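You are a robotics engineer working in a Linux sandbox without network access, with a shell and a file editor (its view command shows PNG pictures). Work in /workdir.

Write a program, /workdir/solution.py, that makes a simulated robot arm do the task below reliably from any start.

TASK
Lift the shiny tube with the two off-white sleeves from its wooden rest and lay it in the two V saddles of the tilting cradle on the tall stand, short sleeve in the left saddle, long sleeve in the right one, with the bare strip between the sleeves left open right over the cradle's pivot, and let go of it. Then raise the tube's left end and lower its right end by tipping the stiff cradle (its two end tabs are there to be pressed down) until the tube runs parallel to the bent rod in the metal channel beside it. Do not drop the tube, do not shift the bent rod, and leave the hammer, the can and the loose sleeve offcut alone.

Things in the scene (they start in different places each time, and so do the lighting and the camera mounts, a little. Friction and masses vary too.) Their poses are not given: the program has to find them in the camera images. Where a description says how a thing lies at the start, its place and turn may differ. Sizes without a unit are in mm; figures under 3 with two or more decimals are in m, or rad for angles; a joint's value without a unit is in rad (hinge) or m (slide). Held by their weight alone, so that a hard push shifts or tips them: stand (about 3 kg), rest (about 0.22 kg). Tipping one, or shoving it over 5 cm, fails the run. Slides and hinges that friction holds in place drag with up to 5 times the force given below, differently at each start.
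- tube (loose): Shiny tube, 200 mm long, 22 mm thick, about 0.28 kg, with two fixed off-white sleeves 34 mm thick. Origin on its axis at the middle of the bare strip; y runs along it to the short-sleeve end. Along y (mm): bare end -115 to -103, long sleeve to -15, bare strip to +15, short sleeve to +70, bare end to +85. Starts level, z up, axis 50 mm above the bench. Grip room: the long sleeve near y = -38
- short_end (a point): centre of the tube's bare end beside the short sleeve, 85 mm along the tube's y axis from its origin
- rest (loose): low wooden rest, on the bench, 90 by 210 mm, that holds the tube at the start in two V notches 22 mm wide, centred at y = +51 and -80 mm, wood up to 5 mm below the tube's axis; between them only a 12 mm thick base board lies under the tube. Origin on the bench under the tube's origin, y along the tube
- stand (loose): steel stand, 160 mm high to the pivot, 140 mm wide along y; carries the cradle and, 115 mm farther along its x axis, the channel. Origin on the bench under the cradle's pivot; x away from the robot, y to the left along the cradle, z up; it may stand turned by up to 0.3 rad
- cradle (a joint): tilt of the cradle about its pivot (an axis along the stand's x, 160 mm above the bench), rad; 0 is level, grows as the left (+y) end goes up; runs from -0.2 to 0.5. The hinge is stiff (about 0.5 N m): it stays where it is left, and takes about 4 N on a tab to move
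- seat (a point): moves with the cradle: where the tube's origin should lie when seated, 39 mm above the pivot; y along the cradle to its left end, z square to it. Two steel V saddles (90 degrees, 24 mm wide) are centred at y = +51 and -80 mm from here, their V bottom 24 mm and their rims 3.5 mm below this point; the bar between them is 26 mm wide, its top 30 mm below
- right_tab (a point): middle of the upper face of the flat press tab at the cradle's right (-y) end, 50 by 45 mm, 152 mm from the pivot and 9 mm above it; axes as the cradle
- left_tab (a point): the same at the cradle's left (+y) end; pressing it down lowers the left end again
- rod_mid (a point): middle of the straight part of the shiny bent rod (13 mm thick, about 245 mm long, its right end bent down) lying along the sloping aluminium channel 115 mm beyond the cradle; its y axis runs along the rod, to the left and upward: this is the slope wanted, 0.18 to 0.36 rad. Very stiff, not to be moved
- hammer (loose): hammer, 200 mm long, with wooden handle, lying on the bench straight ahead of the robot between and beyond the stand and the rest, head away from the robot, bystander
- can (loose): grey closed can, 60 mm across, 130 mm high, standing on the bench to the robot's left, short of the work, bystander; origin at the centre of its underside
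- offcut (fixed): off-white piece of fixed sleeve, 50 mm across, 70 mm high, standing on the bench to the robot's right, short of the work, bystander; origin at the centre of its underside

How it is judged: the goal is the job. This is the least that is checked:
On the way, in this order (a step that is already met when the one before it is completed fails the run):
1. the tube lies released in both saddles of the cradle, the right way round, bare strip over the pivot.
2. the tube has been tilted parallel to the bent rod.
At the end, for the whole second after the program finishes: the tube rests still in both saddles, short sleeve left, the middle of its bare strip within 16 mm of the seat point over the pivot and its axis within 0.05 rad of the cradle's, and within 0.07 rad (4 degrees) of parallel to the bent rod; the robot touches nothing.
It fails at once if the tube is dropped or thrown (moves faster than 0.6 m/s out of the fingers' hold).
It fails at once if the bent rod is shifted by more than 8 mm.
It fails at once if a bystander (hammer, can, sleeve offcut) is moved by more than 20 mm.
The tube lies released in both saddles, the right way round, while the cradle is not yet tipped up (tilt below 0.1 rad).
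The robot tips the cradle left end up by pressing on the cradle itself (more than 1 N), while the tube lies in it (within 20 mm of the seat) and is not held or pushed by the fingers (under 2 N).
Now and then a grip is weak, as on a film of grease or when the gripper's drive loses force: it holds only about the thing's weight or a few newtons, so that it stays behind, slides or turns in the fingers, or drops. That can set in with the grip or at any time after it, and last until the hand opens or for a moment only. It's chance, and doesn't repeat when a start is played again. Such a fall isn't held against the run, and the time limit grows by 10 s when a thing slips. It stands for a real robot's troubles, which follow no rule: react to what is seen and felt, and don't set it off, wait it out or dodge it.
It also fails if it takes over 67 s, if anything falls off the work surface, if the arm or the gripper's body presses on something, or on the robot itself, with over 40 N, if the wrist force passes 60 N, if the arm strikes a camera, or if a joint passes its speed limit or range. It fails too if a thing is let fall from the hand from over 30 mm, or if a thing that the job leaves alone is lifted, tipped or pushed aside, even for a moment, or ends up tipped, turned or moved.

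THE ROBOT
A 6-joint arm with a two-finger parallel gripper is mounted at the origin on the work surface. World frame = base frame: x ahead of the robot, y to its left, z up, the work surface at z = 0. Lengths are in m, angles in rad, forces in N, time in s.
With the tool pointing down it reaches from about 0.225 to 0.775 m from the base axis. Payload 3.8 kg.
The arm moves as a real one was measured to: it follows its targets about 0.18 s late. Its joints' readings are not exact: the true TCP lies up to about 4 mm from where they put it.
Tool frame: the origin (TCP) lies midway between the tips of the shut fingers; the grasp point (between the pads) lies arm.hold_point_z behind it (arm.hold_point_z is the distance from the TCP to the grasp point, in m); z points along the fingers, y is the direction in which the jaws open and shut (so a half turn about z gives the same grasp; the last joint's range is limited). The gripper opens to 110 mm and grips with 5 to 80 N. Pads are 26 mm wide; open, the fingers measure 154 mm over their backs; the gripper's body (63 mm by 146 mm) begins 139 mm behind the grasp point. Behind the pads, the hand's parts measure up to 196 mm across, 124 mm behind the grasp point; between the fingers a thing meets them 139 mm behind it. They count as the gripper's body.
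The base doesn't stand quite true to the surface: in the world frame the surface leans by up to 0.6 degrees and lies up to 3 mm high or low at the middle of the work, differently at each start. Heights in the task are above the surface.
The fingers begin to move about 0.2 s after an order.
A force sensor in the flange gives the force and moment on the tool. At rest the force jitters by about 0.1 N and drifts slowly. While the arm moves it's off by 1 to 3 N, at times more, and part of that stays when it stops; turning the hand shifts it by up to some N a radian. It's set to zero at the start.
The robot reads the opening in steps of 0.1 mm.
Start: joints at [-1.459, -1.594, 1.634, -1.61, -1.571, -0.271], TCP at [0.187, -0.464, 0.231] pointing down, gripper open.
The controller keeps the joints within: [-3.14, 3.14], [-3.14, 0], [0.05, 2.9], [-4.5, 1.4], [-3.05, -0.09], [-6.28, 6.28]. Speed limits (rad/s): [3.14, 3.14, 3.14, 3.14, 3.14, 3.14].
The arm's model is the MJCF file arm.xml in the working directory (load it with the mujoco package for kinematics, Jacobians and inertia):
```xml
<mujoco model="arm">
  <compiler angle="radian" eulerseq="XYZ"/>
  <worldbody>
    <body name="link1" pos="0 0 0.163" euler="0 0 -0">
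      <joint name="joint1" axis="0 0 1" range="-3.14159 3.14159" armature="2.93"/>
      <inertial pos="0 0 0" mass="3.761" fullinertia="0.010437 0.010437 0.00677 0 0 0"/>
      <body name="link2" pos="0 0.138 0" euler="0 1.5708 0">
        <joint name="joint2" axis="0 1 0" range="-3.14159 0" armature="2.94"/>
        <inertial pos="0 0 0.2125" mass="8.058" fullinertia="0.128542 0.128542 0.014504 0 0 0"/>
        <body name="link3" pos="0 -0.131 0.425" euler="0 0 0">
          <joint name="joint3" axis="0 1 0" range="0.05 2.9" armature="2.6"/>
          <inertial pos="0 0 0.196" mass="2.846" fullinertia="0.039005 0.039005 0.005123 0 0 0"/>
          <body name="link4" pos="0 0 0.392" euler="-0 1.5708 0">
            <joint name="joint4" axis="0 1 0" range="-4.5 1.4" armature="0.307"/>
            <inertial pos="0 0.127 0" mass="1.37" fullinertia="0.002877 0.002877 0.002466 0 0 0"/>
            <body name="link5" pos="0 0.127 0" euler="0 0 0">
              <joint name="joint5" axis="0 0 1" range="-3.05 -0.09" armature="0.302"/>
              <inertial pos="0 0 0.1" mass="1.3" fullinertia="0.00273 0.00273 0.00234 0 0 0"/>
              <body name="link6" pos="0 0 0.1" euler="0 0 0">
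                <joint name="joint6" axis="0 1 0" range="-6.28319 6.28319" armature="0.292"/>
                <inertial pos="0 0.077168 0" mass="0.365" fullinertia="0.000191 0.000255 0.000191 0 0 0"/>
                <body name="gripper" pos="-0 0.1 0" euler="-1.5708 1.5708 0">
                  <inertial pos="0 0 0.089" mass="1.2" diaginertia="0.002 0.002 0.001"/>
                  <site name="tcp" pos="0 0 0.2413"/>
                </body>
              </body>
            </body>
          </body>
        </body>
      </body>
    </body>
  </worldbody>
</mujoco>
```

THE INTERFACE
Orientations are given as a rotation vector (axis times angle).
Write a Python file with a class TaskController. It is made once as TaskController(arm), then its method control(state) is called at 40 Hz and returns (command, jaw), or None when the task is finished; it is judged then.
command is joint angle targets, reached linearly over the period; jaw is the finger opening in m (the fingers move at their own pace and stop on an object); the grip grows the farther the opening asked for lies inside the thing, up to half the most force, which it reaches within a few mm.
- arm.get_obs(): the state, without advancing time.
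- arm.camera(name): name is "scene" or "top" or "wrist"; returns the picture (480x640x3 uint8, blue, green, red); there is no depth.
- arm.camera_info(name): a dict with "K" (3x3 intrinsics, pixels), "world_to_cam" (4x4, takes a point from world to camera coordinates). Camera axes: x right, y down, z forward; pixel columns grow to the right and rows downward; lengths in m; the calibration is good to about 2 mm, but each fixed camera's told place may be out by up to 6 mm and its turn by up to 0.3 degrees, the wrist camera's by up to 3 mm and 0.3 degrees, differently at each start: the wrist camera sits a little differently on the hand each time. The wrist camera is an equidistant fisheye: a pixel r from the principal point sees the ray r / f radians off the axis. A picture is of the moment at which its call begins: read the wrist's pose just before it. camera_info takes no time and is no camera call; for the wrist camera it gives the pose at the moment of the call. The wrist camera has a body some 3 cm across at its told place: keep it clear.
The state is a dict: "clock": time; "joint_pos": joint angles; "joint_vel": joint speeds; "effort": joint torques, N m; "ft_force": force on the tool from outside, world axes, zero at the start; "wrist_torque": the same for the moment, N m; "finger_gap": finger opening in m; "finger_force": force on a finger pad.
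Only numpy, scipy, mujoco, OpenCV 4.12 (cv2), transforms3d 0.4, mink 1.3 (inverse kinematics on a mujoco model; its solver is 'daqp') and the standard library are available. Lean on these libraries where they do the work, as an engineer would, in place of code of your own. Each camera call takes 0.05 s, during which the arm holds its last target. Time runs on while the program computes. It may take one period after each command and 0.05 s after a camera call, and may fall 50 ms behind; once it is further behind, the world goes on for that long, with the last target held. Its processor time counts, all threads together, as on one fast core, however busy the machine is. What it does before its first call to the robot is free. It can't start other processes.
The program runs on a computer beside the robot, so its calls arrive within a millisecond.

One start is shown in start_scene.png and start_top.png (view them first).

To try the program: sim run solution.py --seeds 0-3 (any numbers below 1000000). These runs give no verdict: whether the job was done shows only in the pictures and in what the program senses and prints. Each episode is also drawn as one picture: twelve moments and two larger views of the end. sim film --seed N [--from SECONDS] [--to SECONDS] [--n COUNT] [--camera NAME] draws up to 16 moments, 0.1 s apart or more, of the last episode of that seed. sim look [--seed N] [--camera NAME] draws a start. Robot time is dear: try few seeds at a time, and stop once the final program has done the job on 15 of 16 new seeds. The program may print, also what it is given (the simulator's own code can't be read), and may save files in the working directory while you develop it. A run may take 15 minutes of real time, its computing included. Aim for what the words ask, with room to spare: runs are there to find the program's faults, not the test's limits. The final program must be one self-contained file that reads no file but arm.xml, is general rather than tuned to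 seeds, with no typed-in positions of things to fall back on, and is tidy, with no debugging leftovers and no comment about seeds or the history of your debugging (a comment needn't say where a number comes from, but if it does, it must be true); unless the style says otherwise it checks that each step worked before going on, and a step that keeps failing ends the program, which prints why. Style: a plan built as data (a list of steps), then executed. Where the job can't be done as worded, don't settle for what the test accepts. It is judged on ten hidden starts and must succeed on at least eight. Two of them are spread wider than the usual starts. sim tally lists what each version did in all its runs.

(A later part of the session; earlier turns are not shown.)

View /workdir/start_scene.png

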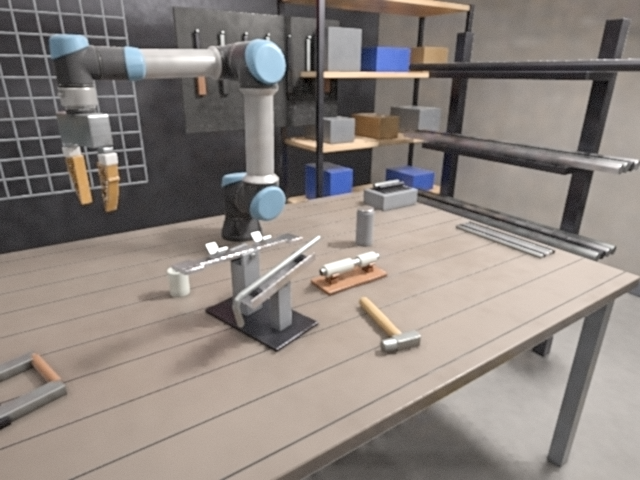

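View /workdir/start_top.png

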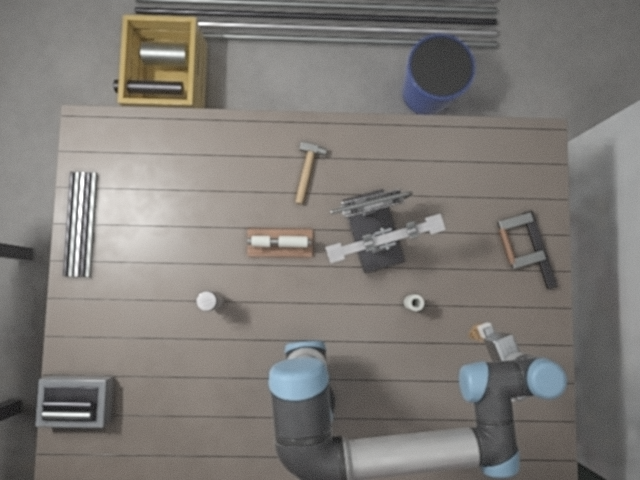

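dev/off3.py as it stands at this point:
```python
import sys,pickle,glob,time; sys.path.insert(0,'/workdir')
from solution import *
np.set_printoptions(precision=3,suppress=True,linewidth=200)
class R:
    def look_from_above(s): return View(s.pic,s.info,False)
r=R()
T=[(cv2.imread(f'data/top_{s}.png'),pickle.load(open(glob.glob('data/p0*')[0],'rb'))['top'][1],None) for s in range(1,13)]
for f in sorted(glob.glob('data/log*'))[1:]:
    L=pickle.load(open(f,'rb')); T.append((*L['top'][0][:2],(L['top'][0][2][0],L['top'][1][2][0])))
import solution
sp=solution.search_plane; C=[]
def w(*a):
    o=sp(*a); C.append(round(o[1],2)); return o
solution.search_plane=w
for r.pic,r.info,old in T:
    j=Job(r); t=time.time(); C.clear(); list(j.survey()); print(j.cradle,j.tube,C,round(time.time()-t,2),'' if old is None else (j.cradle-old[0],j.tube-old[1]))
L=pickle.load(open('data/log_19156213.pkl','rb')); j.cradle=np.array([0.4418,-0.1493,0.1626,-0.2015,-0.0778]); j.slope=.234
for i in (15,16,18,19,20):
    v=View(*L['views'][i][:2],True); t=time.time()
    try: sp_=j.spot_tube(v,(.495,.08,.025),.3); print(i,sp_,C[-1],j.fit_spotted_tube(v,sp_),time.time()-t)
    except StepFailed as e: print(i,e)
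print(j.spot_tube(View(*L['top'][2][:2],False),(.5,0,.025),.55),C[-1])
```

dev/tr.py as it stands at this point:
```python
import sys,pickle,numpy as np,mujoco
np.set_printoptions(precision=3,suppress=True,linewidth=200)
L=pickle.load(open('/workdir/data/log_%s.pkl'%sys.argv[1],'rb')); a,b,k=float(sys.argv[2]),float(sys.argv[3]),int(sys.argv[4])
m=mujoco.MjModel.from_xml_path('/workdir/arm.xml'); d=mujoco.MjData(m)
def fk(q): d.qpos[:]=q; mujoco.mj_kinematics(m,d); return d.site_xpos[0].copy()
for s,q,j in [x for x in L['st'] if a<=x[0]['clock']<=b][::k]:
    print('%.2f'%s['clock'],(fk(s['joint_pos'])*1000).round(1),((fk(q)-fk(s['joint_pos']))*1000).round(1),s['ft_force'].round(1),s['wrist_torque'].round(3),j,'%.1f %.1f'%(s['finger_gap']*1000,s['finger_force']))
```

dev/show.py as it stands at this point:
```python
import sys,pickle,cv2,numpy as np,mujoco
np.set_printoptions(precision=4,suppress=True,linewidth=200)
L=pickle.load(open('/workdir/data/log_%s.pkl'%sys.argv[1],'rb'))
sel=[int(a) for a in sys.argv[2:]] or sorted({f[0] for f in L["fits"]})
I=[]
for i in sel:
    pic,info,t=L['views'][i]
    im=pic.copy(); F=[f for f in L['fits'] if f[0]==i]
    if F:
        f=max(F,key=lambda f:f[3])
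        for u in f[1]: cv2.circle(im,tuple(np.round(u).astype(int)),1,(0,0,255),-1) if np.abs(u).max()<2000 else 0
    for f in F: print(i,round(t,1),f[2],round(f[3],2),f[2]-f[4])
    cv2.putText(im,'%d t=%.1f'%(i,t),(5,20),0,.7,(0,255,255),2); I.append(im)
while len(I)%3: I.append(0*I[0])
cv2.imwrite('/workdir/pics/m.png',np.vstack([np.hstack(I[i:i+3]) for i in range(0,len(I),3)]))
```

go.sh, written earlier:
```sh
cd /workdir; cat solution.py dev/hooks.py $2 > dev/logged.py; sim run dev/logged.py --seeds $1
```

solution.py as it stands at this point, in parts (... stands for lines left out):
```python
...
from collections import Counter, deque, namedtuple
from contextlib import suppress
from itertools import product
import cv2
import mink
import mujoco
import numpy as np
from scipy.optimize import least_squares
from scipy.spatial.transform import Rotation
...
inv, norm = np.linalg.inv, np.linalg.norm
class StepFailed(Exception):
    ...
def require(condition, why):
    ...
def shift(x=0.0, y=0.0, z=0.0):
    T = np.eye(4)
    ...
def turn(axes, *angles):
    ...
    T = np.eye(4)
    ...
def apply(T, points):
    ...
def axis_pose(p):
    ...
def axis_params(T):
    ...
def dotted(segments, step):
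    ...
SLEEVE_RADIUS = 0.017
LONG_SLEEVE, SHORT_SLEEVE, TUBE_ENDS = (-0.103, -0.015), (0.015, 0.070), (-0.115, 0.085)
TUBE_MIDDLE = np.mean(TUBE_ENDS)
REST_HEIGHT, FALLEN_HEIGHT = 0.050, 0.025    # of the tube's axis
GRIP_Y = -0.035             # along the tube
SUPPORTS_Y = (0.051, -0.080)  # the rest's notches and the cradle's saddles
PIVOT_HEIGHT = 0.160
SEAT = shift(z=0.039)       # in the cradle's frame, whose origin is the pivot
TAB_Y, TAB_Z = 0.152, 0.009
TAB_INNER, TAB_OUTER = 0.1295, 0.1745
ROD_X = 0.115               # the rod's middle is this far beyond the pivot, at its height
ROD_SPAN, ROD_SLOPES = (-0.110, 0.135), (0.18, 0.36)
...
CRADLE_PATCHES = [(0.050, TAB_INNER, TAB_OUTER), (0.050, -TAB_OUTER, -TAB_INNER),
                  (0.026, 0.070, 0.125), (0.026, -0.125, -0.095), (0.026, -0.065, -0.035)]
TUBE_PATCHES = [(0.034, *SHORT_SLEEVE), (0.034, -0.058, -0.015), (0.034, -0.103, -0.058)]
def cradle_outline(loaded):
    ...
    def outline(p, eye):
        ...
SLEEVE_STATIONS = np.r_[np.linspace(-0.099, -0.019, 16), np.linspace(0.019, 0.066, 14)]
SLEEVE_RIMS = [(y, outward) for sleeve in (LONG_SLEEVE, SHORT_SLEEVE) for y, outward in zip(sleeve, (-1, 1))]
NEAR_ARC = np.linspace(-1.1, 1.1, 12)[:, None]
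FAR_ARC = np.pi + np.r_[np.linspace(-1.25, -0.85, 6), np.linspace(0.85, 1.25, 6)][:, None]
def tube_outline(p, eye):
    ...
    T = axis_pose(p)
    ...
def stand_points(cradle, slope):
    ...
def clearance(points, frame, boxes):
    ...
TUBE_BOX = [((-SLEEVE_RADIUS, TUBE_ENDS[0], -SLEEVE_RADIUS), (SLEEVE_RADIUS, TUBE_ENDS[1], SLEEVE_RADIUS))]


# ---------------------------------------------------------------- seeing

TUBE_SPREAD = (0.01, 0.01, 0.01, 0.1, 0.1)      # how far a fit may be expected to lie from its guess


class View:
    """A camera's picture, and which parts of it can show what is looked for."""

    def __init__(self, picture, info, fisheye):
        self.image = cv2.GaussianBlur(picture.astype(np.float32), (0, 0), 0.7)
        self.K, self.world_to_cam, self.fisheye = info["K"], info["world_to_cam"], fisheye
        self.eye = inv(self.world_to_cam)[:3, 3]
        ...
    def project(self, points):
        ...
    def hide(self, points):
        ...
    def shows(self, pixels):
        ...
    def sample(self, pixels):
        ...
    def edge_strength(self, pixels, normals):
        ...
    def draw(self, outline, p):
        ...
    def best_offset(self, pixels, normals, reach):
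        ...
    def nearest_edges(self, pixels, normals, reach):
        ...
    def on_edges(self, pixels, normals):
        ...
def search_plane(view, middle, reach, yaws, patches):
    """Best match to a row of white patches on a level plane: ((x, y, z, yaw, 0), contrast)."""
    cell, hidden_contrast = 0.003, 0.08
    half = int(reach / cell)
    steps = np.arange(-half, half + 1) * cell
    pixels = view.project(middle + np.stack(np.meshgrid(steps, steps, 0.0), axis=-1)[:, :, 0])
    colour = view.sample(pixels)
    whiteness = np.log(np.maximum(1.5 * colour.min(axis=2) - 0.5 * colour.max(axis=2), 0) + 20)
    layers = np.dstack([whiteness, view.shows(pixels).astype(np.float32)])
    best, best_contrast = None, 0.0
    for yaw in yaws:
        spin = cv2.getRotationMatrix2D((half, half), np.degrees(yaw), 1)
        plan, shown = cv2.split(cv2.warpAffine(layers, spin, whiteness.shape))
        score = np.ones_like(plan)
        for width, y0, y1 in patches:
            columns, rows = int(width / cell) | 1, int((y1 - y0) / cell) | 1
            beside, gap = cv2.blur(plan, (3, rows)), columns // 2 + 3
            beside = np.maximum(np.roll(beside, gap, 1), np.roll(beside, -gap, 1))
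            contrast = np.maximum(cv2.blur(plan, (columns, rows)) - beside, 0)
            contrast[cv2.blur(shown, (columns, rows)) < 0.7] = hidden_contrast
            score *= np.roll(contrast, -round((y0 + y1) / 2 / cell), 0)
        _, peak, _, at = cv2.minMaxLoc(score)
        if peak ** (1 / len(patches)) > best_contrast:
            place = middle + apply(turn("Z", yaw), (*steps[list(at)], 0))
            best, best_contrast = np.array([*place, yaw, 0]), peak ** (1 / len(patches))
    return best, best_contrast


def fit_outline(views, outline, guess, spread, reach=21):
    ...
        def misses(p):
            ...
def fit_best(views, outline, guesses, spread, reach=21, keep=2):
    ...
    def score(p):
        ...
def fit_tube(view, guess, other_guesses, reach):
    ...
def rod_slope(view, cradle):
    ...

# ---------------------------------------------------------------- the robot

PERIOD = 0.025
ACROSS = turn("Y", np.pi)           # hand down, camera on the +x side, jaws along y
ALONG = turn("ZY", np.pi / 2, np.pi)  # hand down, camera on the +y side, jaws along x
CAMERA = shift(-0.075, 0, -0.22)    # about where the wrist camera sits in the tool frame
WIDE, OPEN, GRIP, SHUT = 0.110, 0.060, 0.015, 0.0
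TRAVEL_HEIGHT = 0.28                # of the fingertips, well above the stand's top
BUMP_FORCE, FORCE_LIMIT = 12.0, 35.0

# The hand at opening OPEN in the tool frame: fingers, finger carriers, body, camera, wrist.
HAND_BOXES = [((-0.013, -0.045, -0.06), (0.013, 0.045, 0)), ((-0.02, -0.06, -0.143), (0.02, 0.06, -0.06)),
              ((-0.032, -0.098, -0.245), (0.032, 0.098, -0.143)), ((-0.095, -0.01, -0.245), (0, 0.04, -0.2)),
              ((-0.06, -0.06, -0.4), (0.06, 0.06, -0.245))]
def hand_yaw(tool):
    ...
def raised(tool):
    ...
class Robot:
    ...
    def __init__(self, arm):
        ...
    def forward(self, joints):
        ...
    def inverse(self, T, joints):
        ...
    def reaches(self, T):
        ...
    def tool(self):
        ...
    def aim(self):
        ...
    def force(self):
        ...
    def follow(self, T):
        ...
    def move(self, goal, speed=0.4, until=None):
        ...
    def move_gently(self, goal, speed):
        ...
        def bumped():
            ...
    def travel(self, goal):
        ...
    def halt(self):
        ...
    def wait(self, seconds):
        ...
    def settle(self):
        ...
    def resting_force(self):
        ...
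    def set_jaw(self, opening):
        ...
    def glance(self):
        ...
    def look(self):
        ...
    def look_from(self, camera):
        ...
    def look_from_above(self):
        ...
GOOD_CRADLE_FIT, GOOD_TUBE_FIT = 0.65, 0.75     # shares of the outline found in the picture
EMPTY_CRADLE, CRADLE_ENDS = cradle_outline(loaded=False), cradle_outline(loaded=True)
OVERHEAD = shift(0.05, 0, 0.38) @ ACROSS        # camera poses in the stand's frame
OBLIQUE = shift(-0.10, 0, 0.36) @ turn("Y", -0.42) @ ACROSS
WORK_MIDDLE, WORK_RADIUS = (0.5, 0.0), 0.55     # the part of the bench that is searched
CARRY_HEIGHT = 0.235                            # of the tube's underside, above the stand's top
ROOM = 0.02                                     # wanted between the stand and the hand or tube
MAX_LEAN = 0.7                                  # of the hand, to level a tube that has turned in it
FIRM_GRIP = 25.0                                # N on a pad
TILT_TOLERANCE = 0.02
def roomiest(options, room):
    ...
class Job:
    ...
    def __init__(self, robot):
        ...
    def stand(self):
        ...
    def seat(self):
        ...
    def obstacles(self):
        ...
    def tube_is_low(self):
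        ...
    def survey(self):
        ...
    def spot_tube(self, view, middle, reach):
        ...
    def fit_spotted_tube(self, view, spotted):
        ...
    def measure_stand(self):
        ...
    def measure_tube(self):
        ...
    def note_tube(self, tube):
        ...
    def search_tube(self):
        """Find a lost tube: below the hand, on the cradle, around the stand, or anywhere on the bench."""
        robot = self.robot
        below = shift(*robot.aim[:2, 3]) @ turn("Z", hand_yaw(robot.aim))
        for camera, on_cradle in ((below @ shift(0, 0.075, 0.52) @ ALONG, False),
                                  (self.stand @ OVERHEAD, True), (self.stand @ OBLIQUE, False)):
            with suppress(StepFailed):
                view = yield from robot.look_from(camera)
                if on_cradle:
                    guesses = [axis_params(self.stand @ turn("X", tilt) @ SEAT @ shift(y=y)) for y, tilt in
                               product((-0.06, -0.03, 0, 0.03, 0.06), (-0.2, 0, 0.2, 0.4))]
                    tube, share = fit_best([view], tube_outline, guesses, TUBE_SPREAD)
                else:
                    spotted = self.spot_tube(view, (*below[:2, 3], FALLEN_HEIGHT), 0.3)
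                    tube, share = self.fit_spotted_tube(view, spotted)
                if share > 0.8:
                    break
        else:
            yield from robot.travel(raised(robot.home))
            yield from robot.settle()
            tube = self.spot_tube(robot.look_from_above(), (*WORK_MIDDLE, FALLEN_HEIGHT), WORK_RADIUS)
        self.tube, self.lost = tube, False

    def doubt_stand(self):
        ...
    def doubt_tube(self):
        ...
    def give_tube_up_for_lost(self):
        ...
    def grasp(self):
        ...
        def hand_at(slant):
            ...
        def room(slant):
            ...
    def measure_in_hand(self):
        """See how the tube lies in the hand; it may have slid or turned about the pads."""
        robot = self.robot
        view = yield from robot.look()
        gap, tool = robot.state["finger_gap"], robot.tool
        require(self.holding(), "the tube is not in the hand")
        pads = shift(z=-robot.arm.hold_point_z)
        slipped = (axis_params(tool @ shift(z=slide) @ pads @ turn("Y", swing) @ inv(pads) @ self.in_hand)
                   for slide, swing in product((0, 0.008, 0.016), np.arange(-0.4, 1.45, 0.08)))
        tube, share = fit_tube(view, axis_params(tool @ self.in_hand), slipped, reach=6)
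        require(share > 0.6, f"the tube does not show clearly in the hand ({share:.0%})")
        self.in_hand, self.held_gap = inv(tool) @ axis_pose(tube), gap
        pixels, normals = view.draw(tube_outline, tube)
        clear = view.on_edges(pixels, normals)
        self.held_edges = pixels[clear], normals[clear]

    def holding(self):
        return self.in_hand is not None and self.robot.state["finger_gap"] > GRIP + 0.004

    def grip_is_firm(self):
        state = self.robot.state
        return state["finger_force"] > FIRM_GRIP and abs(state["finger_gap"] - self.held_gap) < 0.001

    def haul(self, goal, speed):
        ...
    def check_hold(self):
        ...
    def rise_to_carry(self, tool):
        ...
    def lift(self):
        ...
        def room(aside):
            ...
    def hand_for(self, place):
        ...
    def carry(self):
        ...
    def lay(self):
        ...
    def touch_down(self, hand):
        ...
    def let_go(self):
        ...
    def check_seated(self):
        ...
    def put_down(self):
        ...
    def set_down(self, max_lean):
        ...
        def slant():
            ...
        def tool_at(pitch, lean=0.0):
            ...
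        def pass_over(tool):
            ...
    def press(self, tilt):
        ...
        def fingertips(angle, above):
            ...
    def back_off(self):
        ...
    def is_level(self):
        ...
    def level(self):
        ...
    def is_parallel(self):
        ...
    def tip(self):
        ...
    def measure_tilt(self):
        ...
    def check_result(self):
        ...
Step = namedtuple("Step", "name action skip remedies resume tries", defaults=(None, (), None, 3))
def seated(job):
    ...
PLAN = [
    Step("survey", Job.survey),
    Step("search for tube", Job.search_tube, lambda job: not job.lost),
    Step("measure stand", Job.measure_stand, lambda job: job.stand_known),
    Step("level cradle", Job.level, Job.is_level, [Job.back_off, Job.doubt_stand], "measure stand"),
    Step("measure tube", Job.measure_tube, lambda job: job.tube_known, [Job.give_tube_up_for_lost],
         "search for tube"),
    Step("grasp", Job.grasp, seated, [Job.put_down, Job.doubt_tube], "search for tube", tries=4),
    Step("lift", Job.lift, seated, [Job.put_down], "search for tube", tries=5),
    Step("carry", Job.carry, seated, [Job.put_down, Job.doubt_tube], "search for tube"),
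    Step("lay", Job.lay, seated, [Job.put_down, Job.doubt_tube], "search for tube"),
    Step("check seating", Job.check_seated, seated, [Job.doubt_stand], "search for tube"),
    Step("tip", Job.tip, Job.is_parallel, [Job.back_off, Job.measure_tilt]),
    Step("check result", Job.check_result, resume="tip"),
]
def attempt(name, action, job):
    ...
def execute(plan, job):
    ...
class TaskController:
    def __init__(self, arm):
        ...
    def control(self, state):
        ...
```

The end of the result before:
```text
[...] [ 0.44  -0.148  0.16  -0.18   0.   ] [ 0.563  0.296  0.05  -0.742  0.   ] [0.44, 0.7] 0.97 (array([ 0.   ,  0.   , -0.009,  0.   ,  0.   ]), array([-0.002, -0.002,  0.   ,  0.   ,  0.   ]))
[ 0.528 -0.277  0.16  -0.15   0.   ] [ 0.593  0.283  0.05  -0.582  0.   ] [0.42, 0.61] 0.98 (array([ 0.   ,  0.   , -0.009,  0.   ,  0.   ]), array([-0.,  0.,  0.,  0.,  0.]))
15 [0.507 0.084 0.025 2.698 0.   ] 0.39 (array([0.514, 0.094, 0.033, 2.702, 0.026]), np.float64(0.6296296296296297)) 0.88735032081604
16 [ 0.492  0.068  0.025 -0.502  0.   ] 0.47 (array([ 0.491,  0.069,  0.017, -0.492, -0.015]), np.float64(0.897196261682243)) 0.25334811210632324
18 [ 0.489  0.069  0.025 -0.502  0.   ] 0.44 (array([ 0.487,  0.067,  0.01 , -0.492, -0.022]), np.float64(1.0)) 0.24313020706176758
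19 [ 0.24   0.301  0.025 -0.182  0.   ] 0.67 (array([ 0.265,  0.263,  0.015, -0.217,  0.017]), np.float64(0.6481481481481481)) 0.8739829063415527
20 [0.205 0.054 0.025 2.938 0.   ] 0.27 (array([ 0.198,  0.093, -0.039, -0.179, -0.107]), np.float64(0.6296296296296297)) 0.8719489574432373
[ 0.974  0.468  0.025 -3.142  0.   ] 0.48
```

```bash
cd /workdir; python - <<'E'
s=open('solution.py').read()
def rep(a,b):
    global s
    assert s.count(a)==1,(s.count(a),a)
    s=s.replace(a,b)
rep('''    pixels = view.project(middle + np.stack(np.meshgrid(steps, steps, 0.0), axis=-1)[:, :, 0])
''','''    points = middle + np.stack(np.meshgrid(steps, steps, 0.0), axis=-1)[:, :, 0]
    pixels = view.project(points)
    shown = view.shows(pixels) * (norm(points[..., :2], axis=-1) < ARM_REACH) * (points[..., 0] > BASE_RADIUS)
''')
rep("np.dstack([whiteness, view.shows(pixels).astype(np.float32)])","np.dstack([whiteness, shown.astype(np.float32)])")
rep('''    """Best match to a row of white patches on a level plane: ((x, y, z, yaw, 0), contrast)."""''','''    """Best match to a row of white patches on a level plane ahead of the arm: ((x, y, z, yaw, 0), contrast)."""''')
rep("class View:","ARM_REACH, BASE_RADIUS = 0.80, 0.15\n\n\nclass View:")
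s=s.replace("guess\n\n\nARM_REACH","guess\nARM_REACH")
rep('''                    spotted = self.spot_tube(view''','''                    view.unhidden[FINGER_CARRIER_ROW:] = 0
                    spotted = self.spot_tube(view''')
rep("WIDE, OPEN","FINGER_CARRIER_ROW = 350            # its picture shows the white finger carriers below this row\nWIDE, OPEN")
open('solution.py','w').write(s)
E
sed -i 's/v=View(\*L\[.views.\]\[i\]\[:2\],True);/&v.unhidden[350:]=0;/' dev/off3.py; python dev/off3.py | cut -c1-175
(echo "ZTRIG=0.2;DELAY=1.2;DUR=100;JAW=0.0332;FAKE=False"; cat dev/emu.py) > dev/e2.py
bash dev/go.sh 12 dev/e2.py
```

```text
[ 0.443 -0.151  0.16  -0.21   0.   ] [ 0.572  0.292  0.05  -0.742  0.   ] [0.45, 0.71] 0.97 
[ 0.554 -0.106  0.16   0.27   0.   ] [0.445 0.249 0.05  0.218 0.   ] [0.26, 0.68] 0.95 
[ 0.564  0.163  0.16  -0.27   0.   ] [ 0.633 -0.141  0.05  -0.262  0.   ] [0.37, 0.8] 0.93 
[ 0.47  -0.217  0.16   0.03   0.   ] [ 0.578  0.103  0.05  -0.342  0.   ] [0.39, 0.71] 0.94 
[ 0.522  0.28   0.16  -0.27   0.   ] [ 0.57  -0.121  0.05  -0.262  0.   ] [0.4, 0.64] 0.93 
[ 0.446 -0.247  0.16  -0.12   0.   ] [ 0.455  0.216  0.05  -0.582  0.   ] [0.39, 0.69] 0.92 
[ 0.53   0.199  0.16  -0.09   0.   ] [ 0.522 -0.211  0.05  -0.022  0.   ] [0.35, 0.73] 0.95 
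[ 0.423 -0.189  0.16  -0.21   0.   ] [ 0.502  0.081  0.05  -0.022  0.   ] [0.43, 0.65] 0.95 
[0.505 0.225 0.16  0.15  0.   ] [ 0.485 -0.239  0.05  -0.662  0.   ] [0.45, 0.79] 0.93 
[ 0.49  -0.279  0.16   0.18   0.   ] [0.592 0.175 0.05  0.778 0.   ] [0.41, 0.57] 0.91 
[ 0.544  0.153  0.16  -0.24   0.   ] [ 0.502 -0.127  0.05   0.618  0.   ] [0.31, 0.68] 0.92 
[ 0.494  0.092  0.16  -0.27   0.   ] [ 0.457 -0.293  0.05  -0.422  0.   ] [0.38, 0.73] 0.91 
[ 0.548 -0.096  0.16   0.27   0.   ] [0.441 0.267 0.05  0.218 0.   ] [0.26, 0.68] 0.91 (array([ 0.   ,  0.   , -0.009,  0.   ,  0.   ]), array([0., 0., 0., 0., 0.]))
[ 0.562  0.167  0.16  -0.24   0.   ] [ 0.642 -0.141  0.05  -0.262  0.   ] [0.36, 0.81] 0.91 (array([ 0.   , -0.   , -0.009,  0.   ,  0.   ]), array([ 0., -0.,  0.,  0.,  0.]))
[ 0.455 -0.195  0.16   0.06   0.   ] [ 0.551  0.132  0.05  -0.262  0.   ] [0.4, 0.69] 0.93 (array([ 0.   , -0.   , -0.009,  0.   ,  0.   ]), array([ 0., -0.,  0.,  0.,  0.]))
[ 0.53   0.202  0.16  -0.09   0.   ] [ 0.531 -0.214  0.05  -0.022  0.   ] [0.34, 0.71] 0.94 (array([ 0.   ,  0.   , -0.009,  0.   ,  0.   ]), array([ 0.004,  0.001,  0.   , -0
[ 0.52   0.309  0.16  -0.27   0.   ] [ 0.577 -0.096  0.05  -0.182  0.   ] [0.43, 0.66] 0.93 (array([ 0.   ,  0.   , -0.009,  0.   ,  0.   ]), array([ 0., -0.,  0.,  0.,  0.]))
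[ 0.432 -0.248  0.16  -0.15   0.   ] [ 0.448  0.221  0.05  -0.582  0.   ] [0.42, 0.68] 0.93 (array([ 0.   ,  0.   , -0.009,  0.   ,  0.   ]), array([0.002, 0.003, 0.   , 0.   
[ 0.426 -0.17   0.16  -0.18   0.   ] [0.497 0.108 0.05  0.058 0.   ] [0.44, 0.64] 0.93 (array([ 0.   ,  0.   , -0.009,  0.   ,  0.   ]), array([0., 0., 0., 0., 0.]))
[0.494 0.218 0.16  0.18  0.   ] [ 0.485 -0.258  0.05  -0.662  0.   ] [0.45, 0.71] 0.91 (array([ 0.   ,  0.   , -0.009,  0.   ,  0.   ]), array([ 0.001, -0.004,  0.   ,  0.   ,
[ 0.518  0.156  0.16  -0.21   0.   ] [ 0.48  -0.13   0.05   0.698  0.   ] [0.31, 0.7] 0.9 (array([ 0.   , -0.   , -0.009,  0.   ,  0.   ]), array([-0., -0.,  0.,  0.,  0.]))
[ 0.485  0.116  0.16  -0.27   0.   ] [ 0.449 -0.276  0.05  -0.422  0.   ] [0.39, 0.71] 0.91 (array([ 0.   , -0.   , -0.009,  0.   ,  0.   ]), array([ 0., -0.,  0.,  0.,  0.]))
[ 0.44  -0.148  0.16  -0.18   0.   ] [ 0.563  0.296  0.05  -0.742  0.   ] [0.44, 0.7] 0.91 (array([ 0.   ,  0.   , -0.009,  0.   ,  0.   ]), array([-0.002, -0.002,  0.   ,  0.
[ 0.528 -0.277  0.16  -0.15   0.   ] [ 0.593  0.283  0.05  -0.582  0.   ] [0.42, 0.61] 0.93 (array([ 0.   ,  0.   , -0.009,  0.   ,  0.   ]), array([-0.,  0.,  0.,  0.,  0.]))
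15 [0.507 0.084 0.025 2.698 0.   ] 0.39 (array([0.514, 0.094, 0.033, 2.702, 0.026]), np.float64(0.6296296296296297)) 0.8512387275695801
16 [ 0.492  0.068  0.025 -0.502  0.   ] 0.47 (array([ 0.491,  0.069,  0.017, -0.492, -0.015]), np.float64(0.897196261682243)) 0.29642701148986816
18 [ 0.298  0.353  0.025 -1.542  0.   ] 0.43 (array([ 0.295,  0.309,  0.015, -1.514, -0.035]), np.float64(0.6210526315789474)) 0.9567344188690186
19 [0.488 0.056 0.025 2.618 0.   ] 0.2 (array([ 0.506,  0.084,  0.027, -0.432, -0.355]), np.float64(0.7407407407407408)) 0.8644533157348633
20 [ 0.497  0.072  0.025 -0.502  0.   ] 0.22 (array([ 0.496,  0.071,  0.014, -0.487,  0.018]), np.float64(0.8701298701298701)) 0.2497236728668213
[ 0.496  0.074  0.025 -0.502  0.   ] 0.21
seed 12: ran (37.39 s, 4.54 s of it while the program computed)
  peaks (forces smoothed over 0.04 s; joint_speed as a share of its limit): {'wrist_N': 5.08, 'joint_speed': 0.45}
  printed:
      0.7 measure stand [ 0.442 -0.149  0.162 -0.201 -0.065] 0.234
      3.5 measure tube [ 0.561  0.297  0.05  -0.71  -0.009] 0.234
    11.4 s, carry: the tube is slipping.
    18.8 s, measure tube: the tube is not where it was expected (61%).
    24.8 s, search for tube: no tube is to be seen.
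    29.9 s, search for tube: no tube is to be seen.
    35.5 s, search for tube: no tube is to be seen.
    Giving up: the step 'search for tube' failed 3 times.
    LOG 19415589
seed 12 drawn, picture: /workdir/pics/film_19_12.png
1 run
```

```bash
cd /workdir; python dev/tr.py 19415589 11.0 12.2 2; python dev/show.py 19415589 15 16 17 19 20 21 22 23 24 >/dev/null
```

View /workdir/pics/m.png

```text
11.06 [519.8 191.4 235.4] [ -6.1 -26.5   0.6] [ 3.8 -2.5 -2.9] [-0.344  0.194  0.098] 0.015 31.0 40.0
11.11 [517.9 183.1 235.5] [ -7.1 -30.8   0.6] [ 3.7 -0.7 -4. ] [0.058 0.112 0.082] 0.015 31.0 40.0
11.16 [516.  174.8 235.7] [ -8.1 -35.5   0.7] [ 4.2  0.1 -4. ] [0.262 0.081 0.089] 0.015 31.0 40.0
11.21 [513.9 165.2 235.8] [ -9.  -39.3   0.8] [ 4.  -0.3 -4. ] [0.255 0.079 0.068] 0.015 31.0 40.0
11.26 [511.5 154.2 235.9] [ -9.7 -42.1   0.8] [ 3.   0.3 -3.2] [0.207 0.085 0.072] 0.015 31.0 40.0
11.36 [506.2 129.9 236.3] [ -7.6 -32.    0.6] [ 2.  -1.6 -4.4] [-0.411  0.198  0.092] 0.015 31.0 40.0
11.41 [503.9 119.8 236.4] [ -6.9 -29.    0.6] [ 2.6  0.4 -3.7] [0.11  0.112 0.079] 0.015 32.6 5.2
11.46 [501.8 110.4 236.6] [ -4.8 -19.6   0.4] [ 2.1 -2.1 -2.9] [-0.208  0.132  0.084] 0.015 33.0 3.0
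11.51 [500.  102.9 236.7] [ -3.  -12.    0.3] [ 2.8 -2.6 -2.6] [-0.266  0.157  0.088] 0.015 33.2 2.4
11.56 [498.8  98.  236.8] [-1.8 -7.1  0.2] [ 2.7 -1.6 -1.6] [-0.112  0.119  0.087] 0.015 33.3 2.0
11.61 [498.1  95.  237. ] [-1.1 -4.1  0.1] [ 3.  -0.7  0.3] [-0.032  0.121  0.086] 0.015 33.2 0.1
11.66 [497.7  93.2 237. ] [-0.7 -2.4 -0. ] [ 3.5 -0.5  0.5] [0.006 0.14  0.101] 0.015 33.2 0.0
11.71 [497.4  92.2 237. ] [-0.4 -1.3 -0. ] [ 3.3 -0.2  0.2] [0.031 0.122 0.093] 0.015 33.2 0.0
11.76 [497.2  91.6 237. ] [-0.2 -0.8 -0. ] [ 3.1 -0.1 -0.2] [0.062 0.111 0.084] 0.015 33.2 0.0
11.81 [497.1  91.3 237. ] [-0.1 -0.4 -0. ] [ 3.5 -0.1  0.5] [0.05  0.109 0.083] 0.015 33.2 0.0
11.86 [497.1  91.1 237. ] [-0.1 -0.3 -0. ] [3.2 0.  0.2] [0.07 0.1  0.08] 0.015 33.2 0.0
11.91 [497.  91. 237.] [-0.  -0.1 -0. ] [3.4 0.  0.3] [0.07  0.103 0.087] 0.015 33.2 0.0
12.18 [497.   90.9 237. ] [-0. -0.  0.] [ 3.5 -0.2  0.4] [0.092 0.104 0.095] 0.015 33.2 0.0
```

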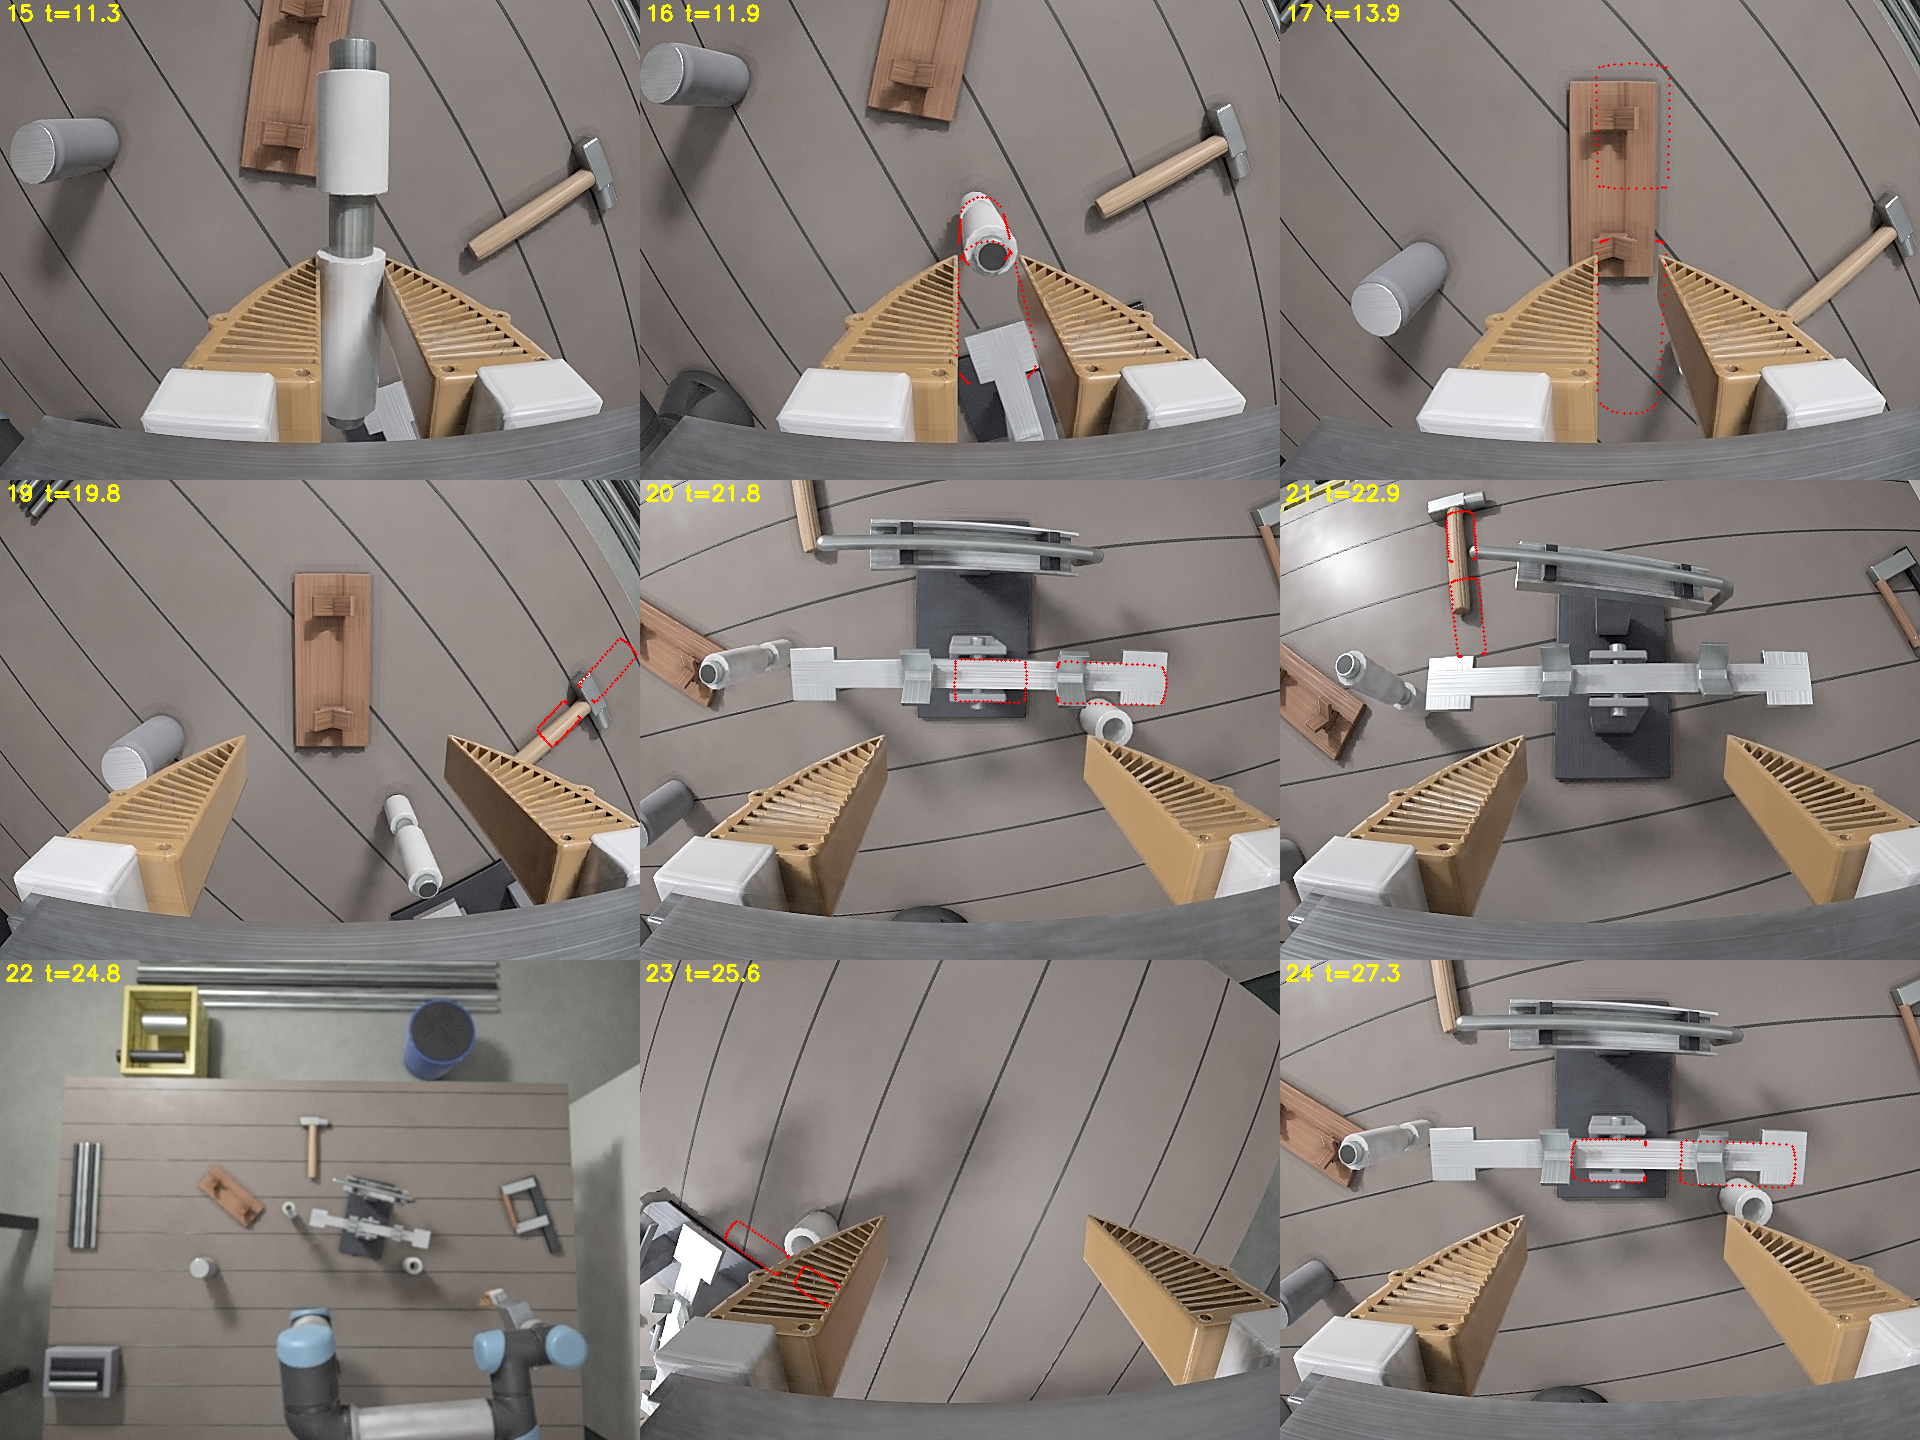

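```bash
cd /workdir; python - <<'E'
s=open('solution.py').read()
def rep(a,b):
    global s
    assert s.count(a)==1,(s.count(a),a)
    s=s.replace(a,b)
rep('''        return self.in_hand is not None and self.robot.state["finger_gap"] > GRIP + 0.004
''','''        state = self.robot.state
        return self.in_hand is not None and state["finger_gap"] > GRIP + 0.004 and state["finger_force"] > 0.3
''')
rep('require(share > 0.6, f"the tube does not show clearly','require(share > 0.7, f"the tube does not show clearly')
open('solution.py','w').write(s)
E
bash dev/go.sh 20-29 | grep -v drawn
```

```text
seed 20: ran (27.65 s, 1.23 s of it while the program computed)
  peaks (forces smoothed over 0.04 s; joint_speed as a share of its limit): {'wrist_N': 6.66, 'joint_speed': 0.54}
  printed:
      0.7 measure stand [ 0.58  -0.173  0.162  0.009 -0.093] 0.184
      3.7 measure tube [ 0.495  0.142  0.049  0.681 -0.026] 0.184
      16.7 check seating [ 0.0007  0.0001 -0.0016 -0.0035 -0.0229] 0.184
    The bare strip is 1 mm from the seat; the tube slopes by 0.173 rad, the rod by 0.184 rad.
    Done.
    LOG 19544818
seed 21: ran (10.67 s, 1.2 s of it while the program computed)
  peaks (forces smoothed over 0.04 s; joint_speed as a share of its limit): {'wrist_N': 2.01, 'joint_speed': 0.47}
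  printed:
    4.3 s, measure stand: the cradle's outline fits poorly (44%).
    6.8 s, measure stand: the cradle's outline fits poorly (46%).
    9.2 s, measure stand: the cradle's outline fits poorly (48%).
    Giving up: the step 'measure stand' failed 3 times.
    LOG 19508922
seed 22: ran (27.02 s, 1.12 s of it while the program computed)
  peaks (forces smoothed over 0.04 s; joint_speed as a share of its limit): {'wrist_N': 5.0, 'joint_speed': 0.53}
  printed:
      1.0 measure stand [ 0.44  -0.245  0.158  0.089 -0.054] 0.22
      3.8 measure tube [ 0.512  0.091  0.044  0.471 -0.019] 0.22
      16.4 check seating [ 0.0012  0.0001 -0.0019 -0.0031 -0.0132] 0.22
    The bare strip is 2 mm from the seat; the tube slopes by 0.215 rad, the rod by 0.220 rad.
    Done.
    LOG 19545990
seed 23: ran (28.08 s, 1.18 s of it while the program computed)
  peaks (forces smoothed over 0.04 s; joint_speed as a share of its limit): {'wrist_N': 6.71, 'joint_speed': 0.56}
  printed:
      0.8 measure stand [ 0.576  0.134  0.163 -0.24  -0.033] 0.238
      4.7 measure tube [ 0.525 -0.217  0.054 -0.112 -0.03 ] 0.238
      17.9 check seating [ 0.0028 -0.     -0.0005 -0.0009 -0.0152] 0.238
    The bare strip is 1 mm from the seat; the tube slopes by 0.233 rad, the rod by 0.238 rad.
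    Done.
    LOG 19548774
seed 24: ran (28.72 s, 0.97 s of it while the program computed)
  peaks (forces smoothed over 0.04 s; joint_speed as a share of its limit): {'wrist_N': 4.8, 'joint_speed': 0.54}
  printed:
      0.6 measure stand [ 0.481 -0.278  0.158 -0.002 -0.091] 0.33
      3.4 measure tube [ 0.546  0.155  0.049 -0.371 -0.001] 0.33
      16.0 check seating [-0.0053  0.0001 -0.003  -0.001  -0.012 ] 0.33
    The bare strip is 3 mm from the seat; the tube slopes by 0.326 rad, the rod by 0.330 rad.
    Done.
    LOG 19572141
seed 25: ran (28.19 s, 1.19 s of it while the program computed)
  peaks (forces smoothed over 0.04 s; joint_speed as a share of its limit): {'wrist_N': 7.08, 'joint_speed': 0.55}
  printed:
      0.6 measure stand [ 0.535  0.15   0.159 -0.085  0.02 ] 0.198
      4.6 measure tube [ 0.552 -0.18   0.048  0.71  -0.019] 0.198
      18.8 check seating [-0.0009  0.0002 -0.001  -0.0008 -0.0083] 0.198
    The bare strip is 5 mm from the seat; the tube slopes by 0.198 rad, the rod by 0.198 rad.
    Done.
    LOG 19611961
seed 26: ran (29.17 s, 1.02 s of it while the program computed)
  peaks (forces smoothed over 0.04 s; joint_speed as a share of its limit): {'wrist_N': 6.87, 'joint_speed': 0.54}
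  printed:
      0.8 measure stand [ 0.462  0.218  0.156  0.118 -0.019] 0.22
      5.4 measure tube [ 0.541 -0.303  0.048 -0.546 -0.017] 0.22
      19.2 check seating [ 0.0026 -0.     -0.0016 -0.0021 -0.0213] 0.22
    The bare strip is 5 mm from the seat; the tube slopes by 0.221 rad, the rod by 0.220 rad.
    Done.
    LOG 19635302
seed 27: ran (25.92 s, 1.05 s of it while the program computed)
  peaks (forces smoothed over 0.04 s; joint_speed as a share of its limit): {'wrist_N': 6.36, 'joint_speed': 0.54}
  printed:
      0.5 measure stand [ 0.457 -0.065  0.16  -0.111  0.048] 0.236
      3.6 measure tube [ 0.525  0.285  0.053 -0.616  0.015] 0.236
      16.3 check seating [ 0.0011  0.     -0.0009 -0.0003  0.007 ] 0.236
    The bare strip is 3 mm from the seat; the tube slopes by 0.230 rad, the rod by 0.236 rad.
    Done.
    LOG 19608807
seed 28: ran (32.67 s, 1.24 s of it while the program computed)
  peaks (forces smoothed over 0.04 s; joint_speed as a share of its limit): {'wrist_N': 6.73, 'joint_speed': 0.53}
  printed:
      0.7 measure stand [ 0.484  0.221  0.162 -0.287 -0.082] 0.358
      5.4 measure tube [ 0.619 -0.305  0.05   0.427 -0.022] 0.358
      21.1 check seating [-0.003   0.0004 -0.0026 -0.0025 -0.0131] 0.358
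    The bare strip is 3 mm from the seat; the tube slopes by 0.352 rad, the rod by 0.358 rad.
    Done.
    LOG 19648825
seed 29: ran (30.09 s, 1.27 s of it while the program computed)
  peaks (forces smoothed over 0.04 s; joint_speed as a share of its limit): {'wrist_N': 6.83, 'joint_speed': 0.56}
  printed:
      1.0 measure stand [ 0.516  0.319  0.157 -0.143  0.025] 0.286
      5.9 measure tube [ 0.533 -0.174  0.052 -0.428 -0.024] 0.286
      19.9 check seating [ 0.0024  0.0001 -0.0006 -0.001  -0.0105] 0.286
    The bare strip is 3 mm from the seat; the tube slopes by 0.284 rad, the rod by 0.286 rad.
    Done.
    LOG 19695022
10 run
```

```bash
cd /workdir; python dev/show.py 19508922 0 1 2| cut -c1-140
```

View /workdir/pics/m.png

```text
1 3.2 [ 0.5173 -0.0282  0.0885 -0.446   0.2841] 0.44 [ 0.0077 -0.0068 -0.0715  0.004  -0.1159]
1 3.2 [ 0.5289 -0.0068  0.0905 -0.459   0.0837] 0.44 [ 0.0193  0.0145 -0.0695 -0.009  -0.1163]
2 4.3 [ 0.5173 -0.0282  0.0885 -0.446   0.2841] 0.44 [ 0.0077 -0.0068 -0.0715  0.004  -0.1159]
2 4.3 [ 0.5289 -0.0068  0.0905 -0.459   0.0837] 0.44 [ 0.0193  0.0145 -0.0695 -0.009  -0.1163]
```

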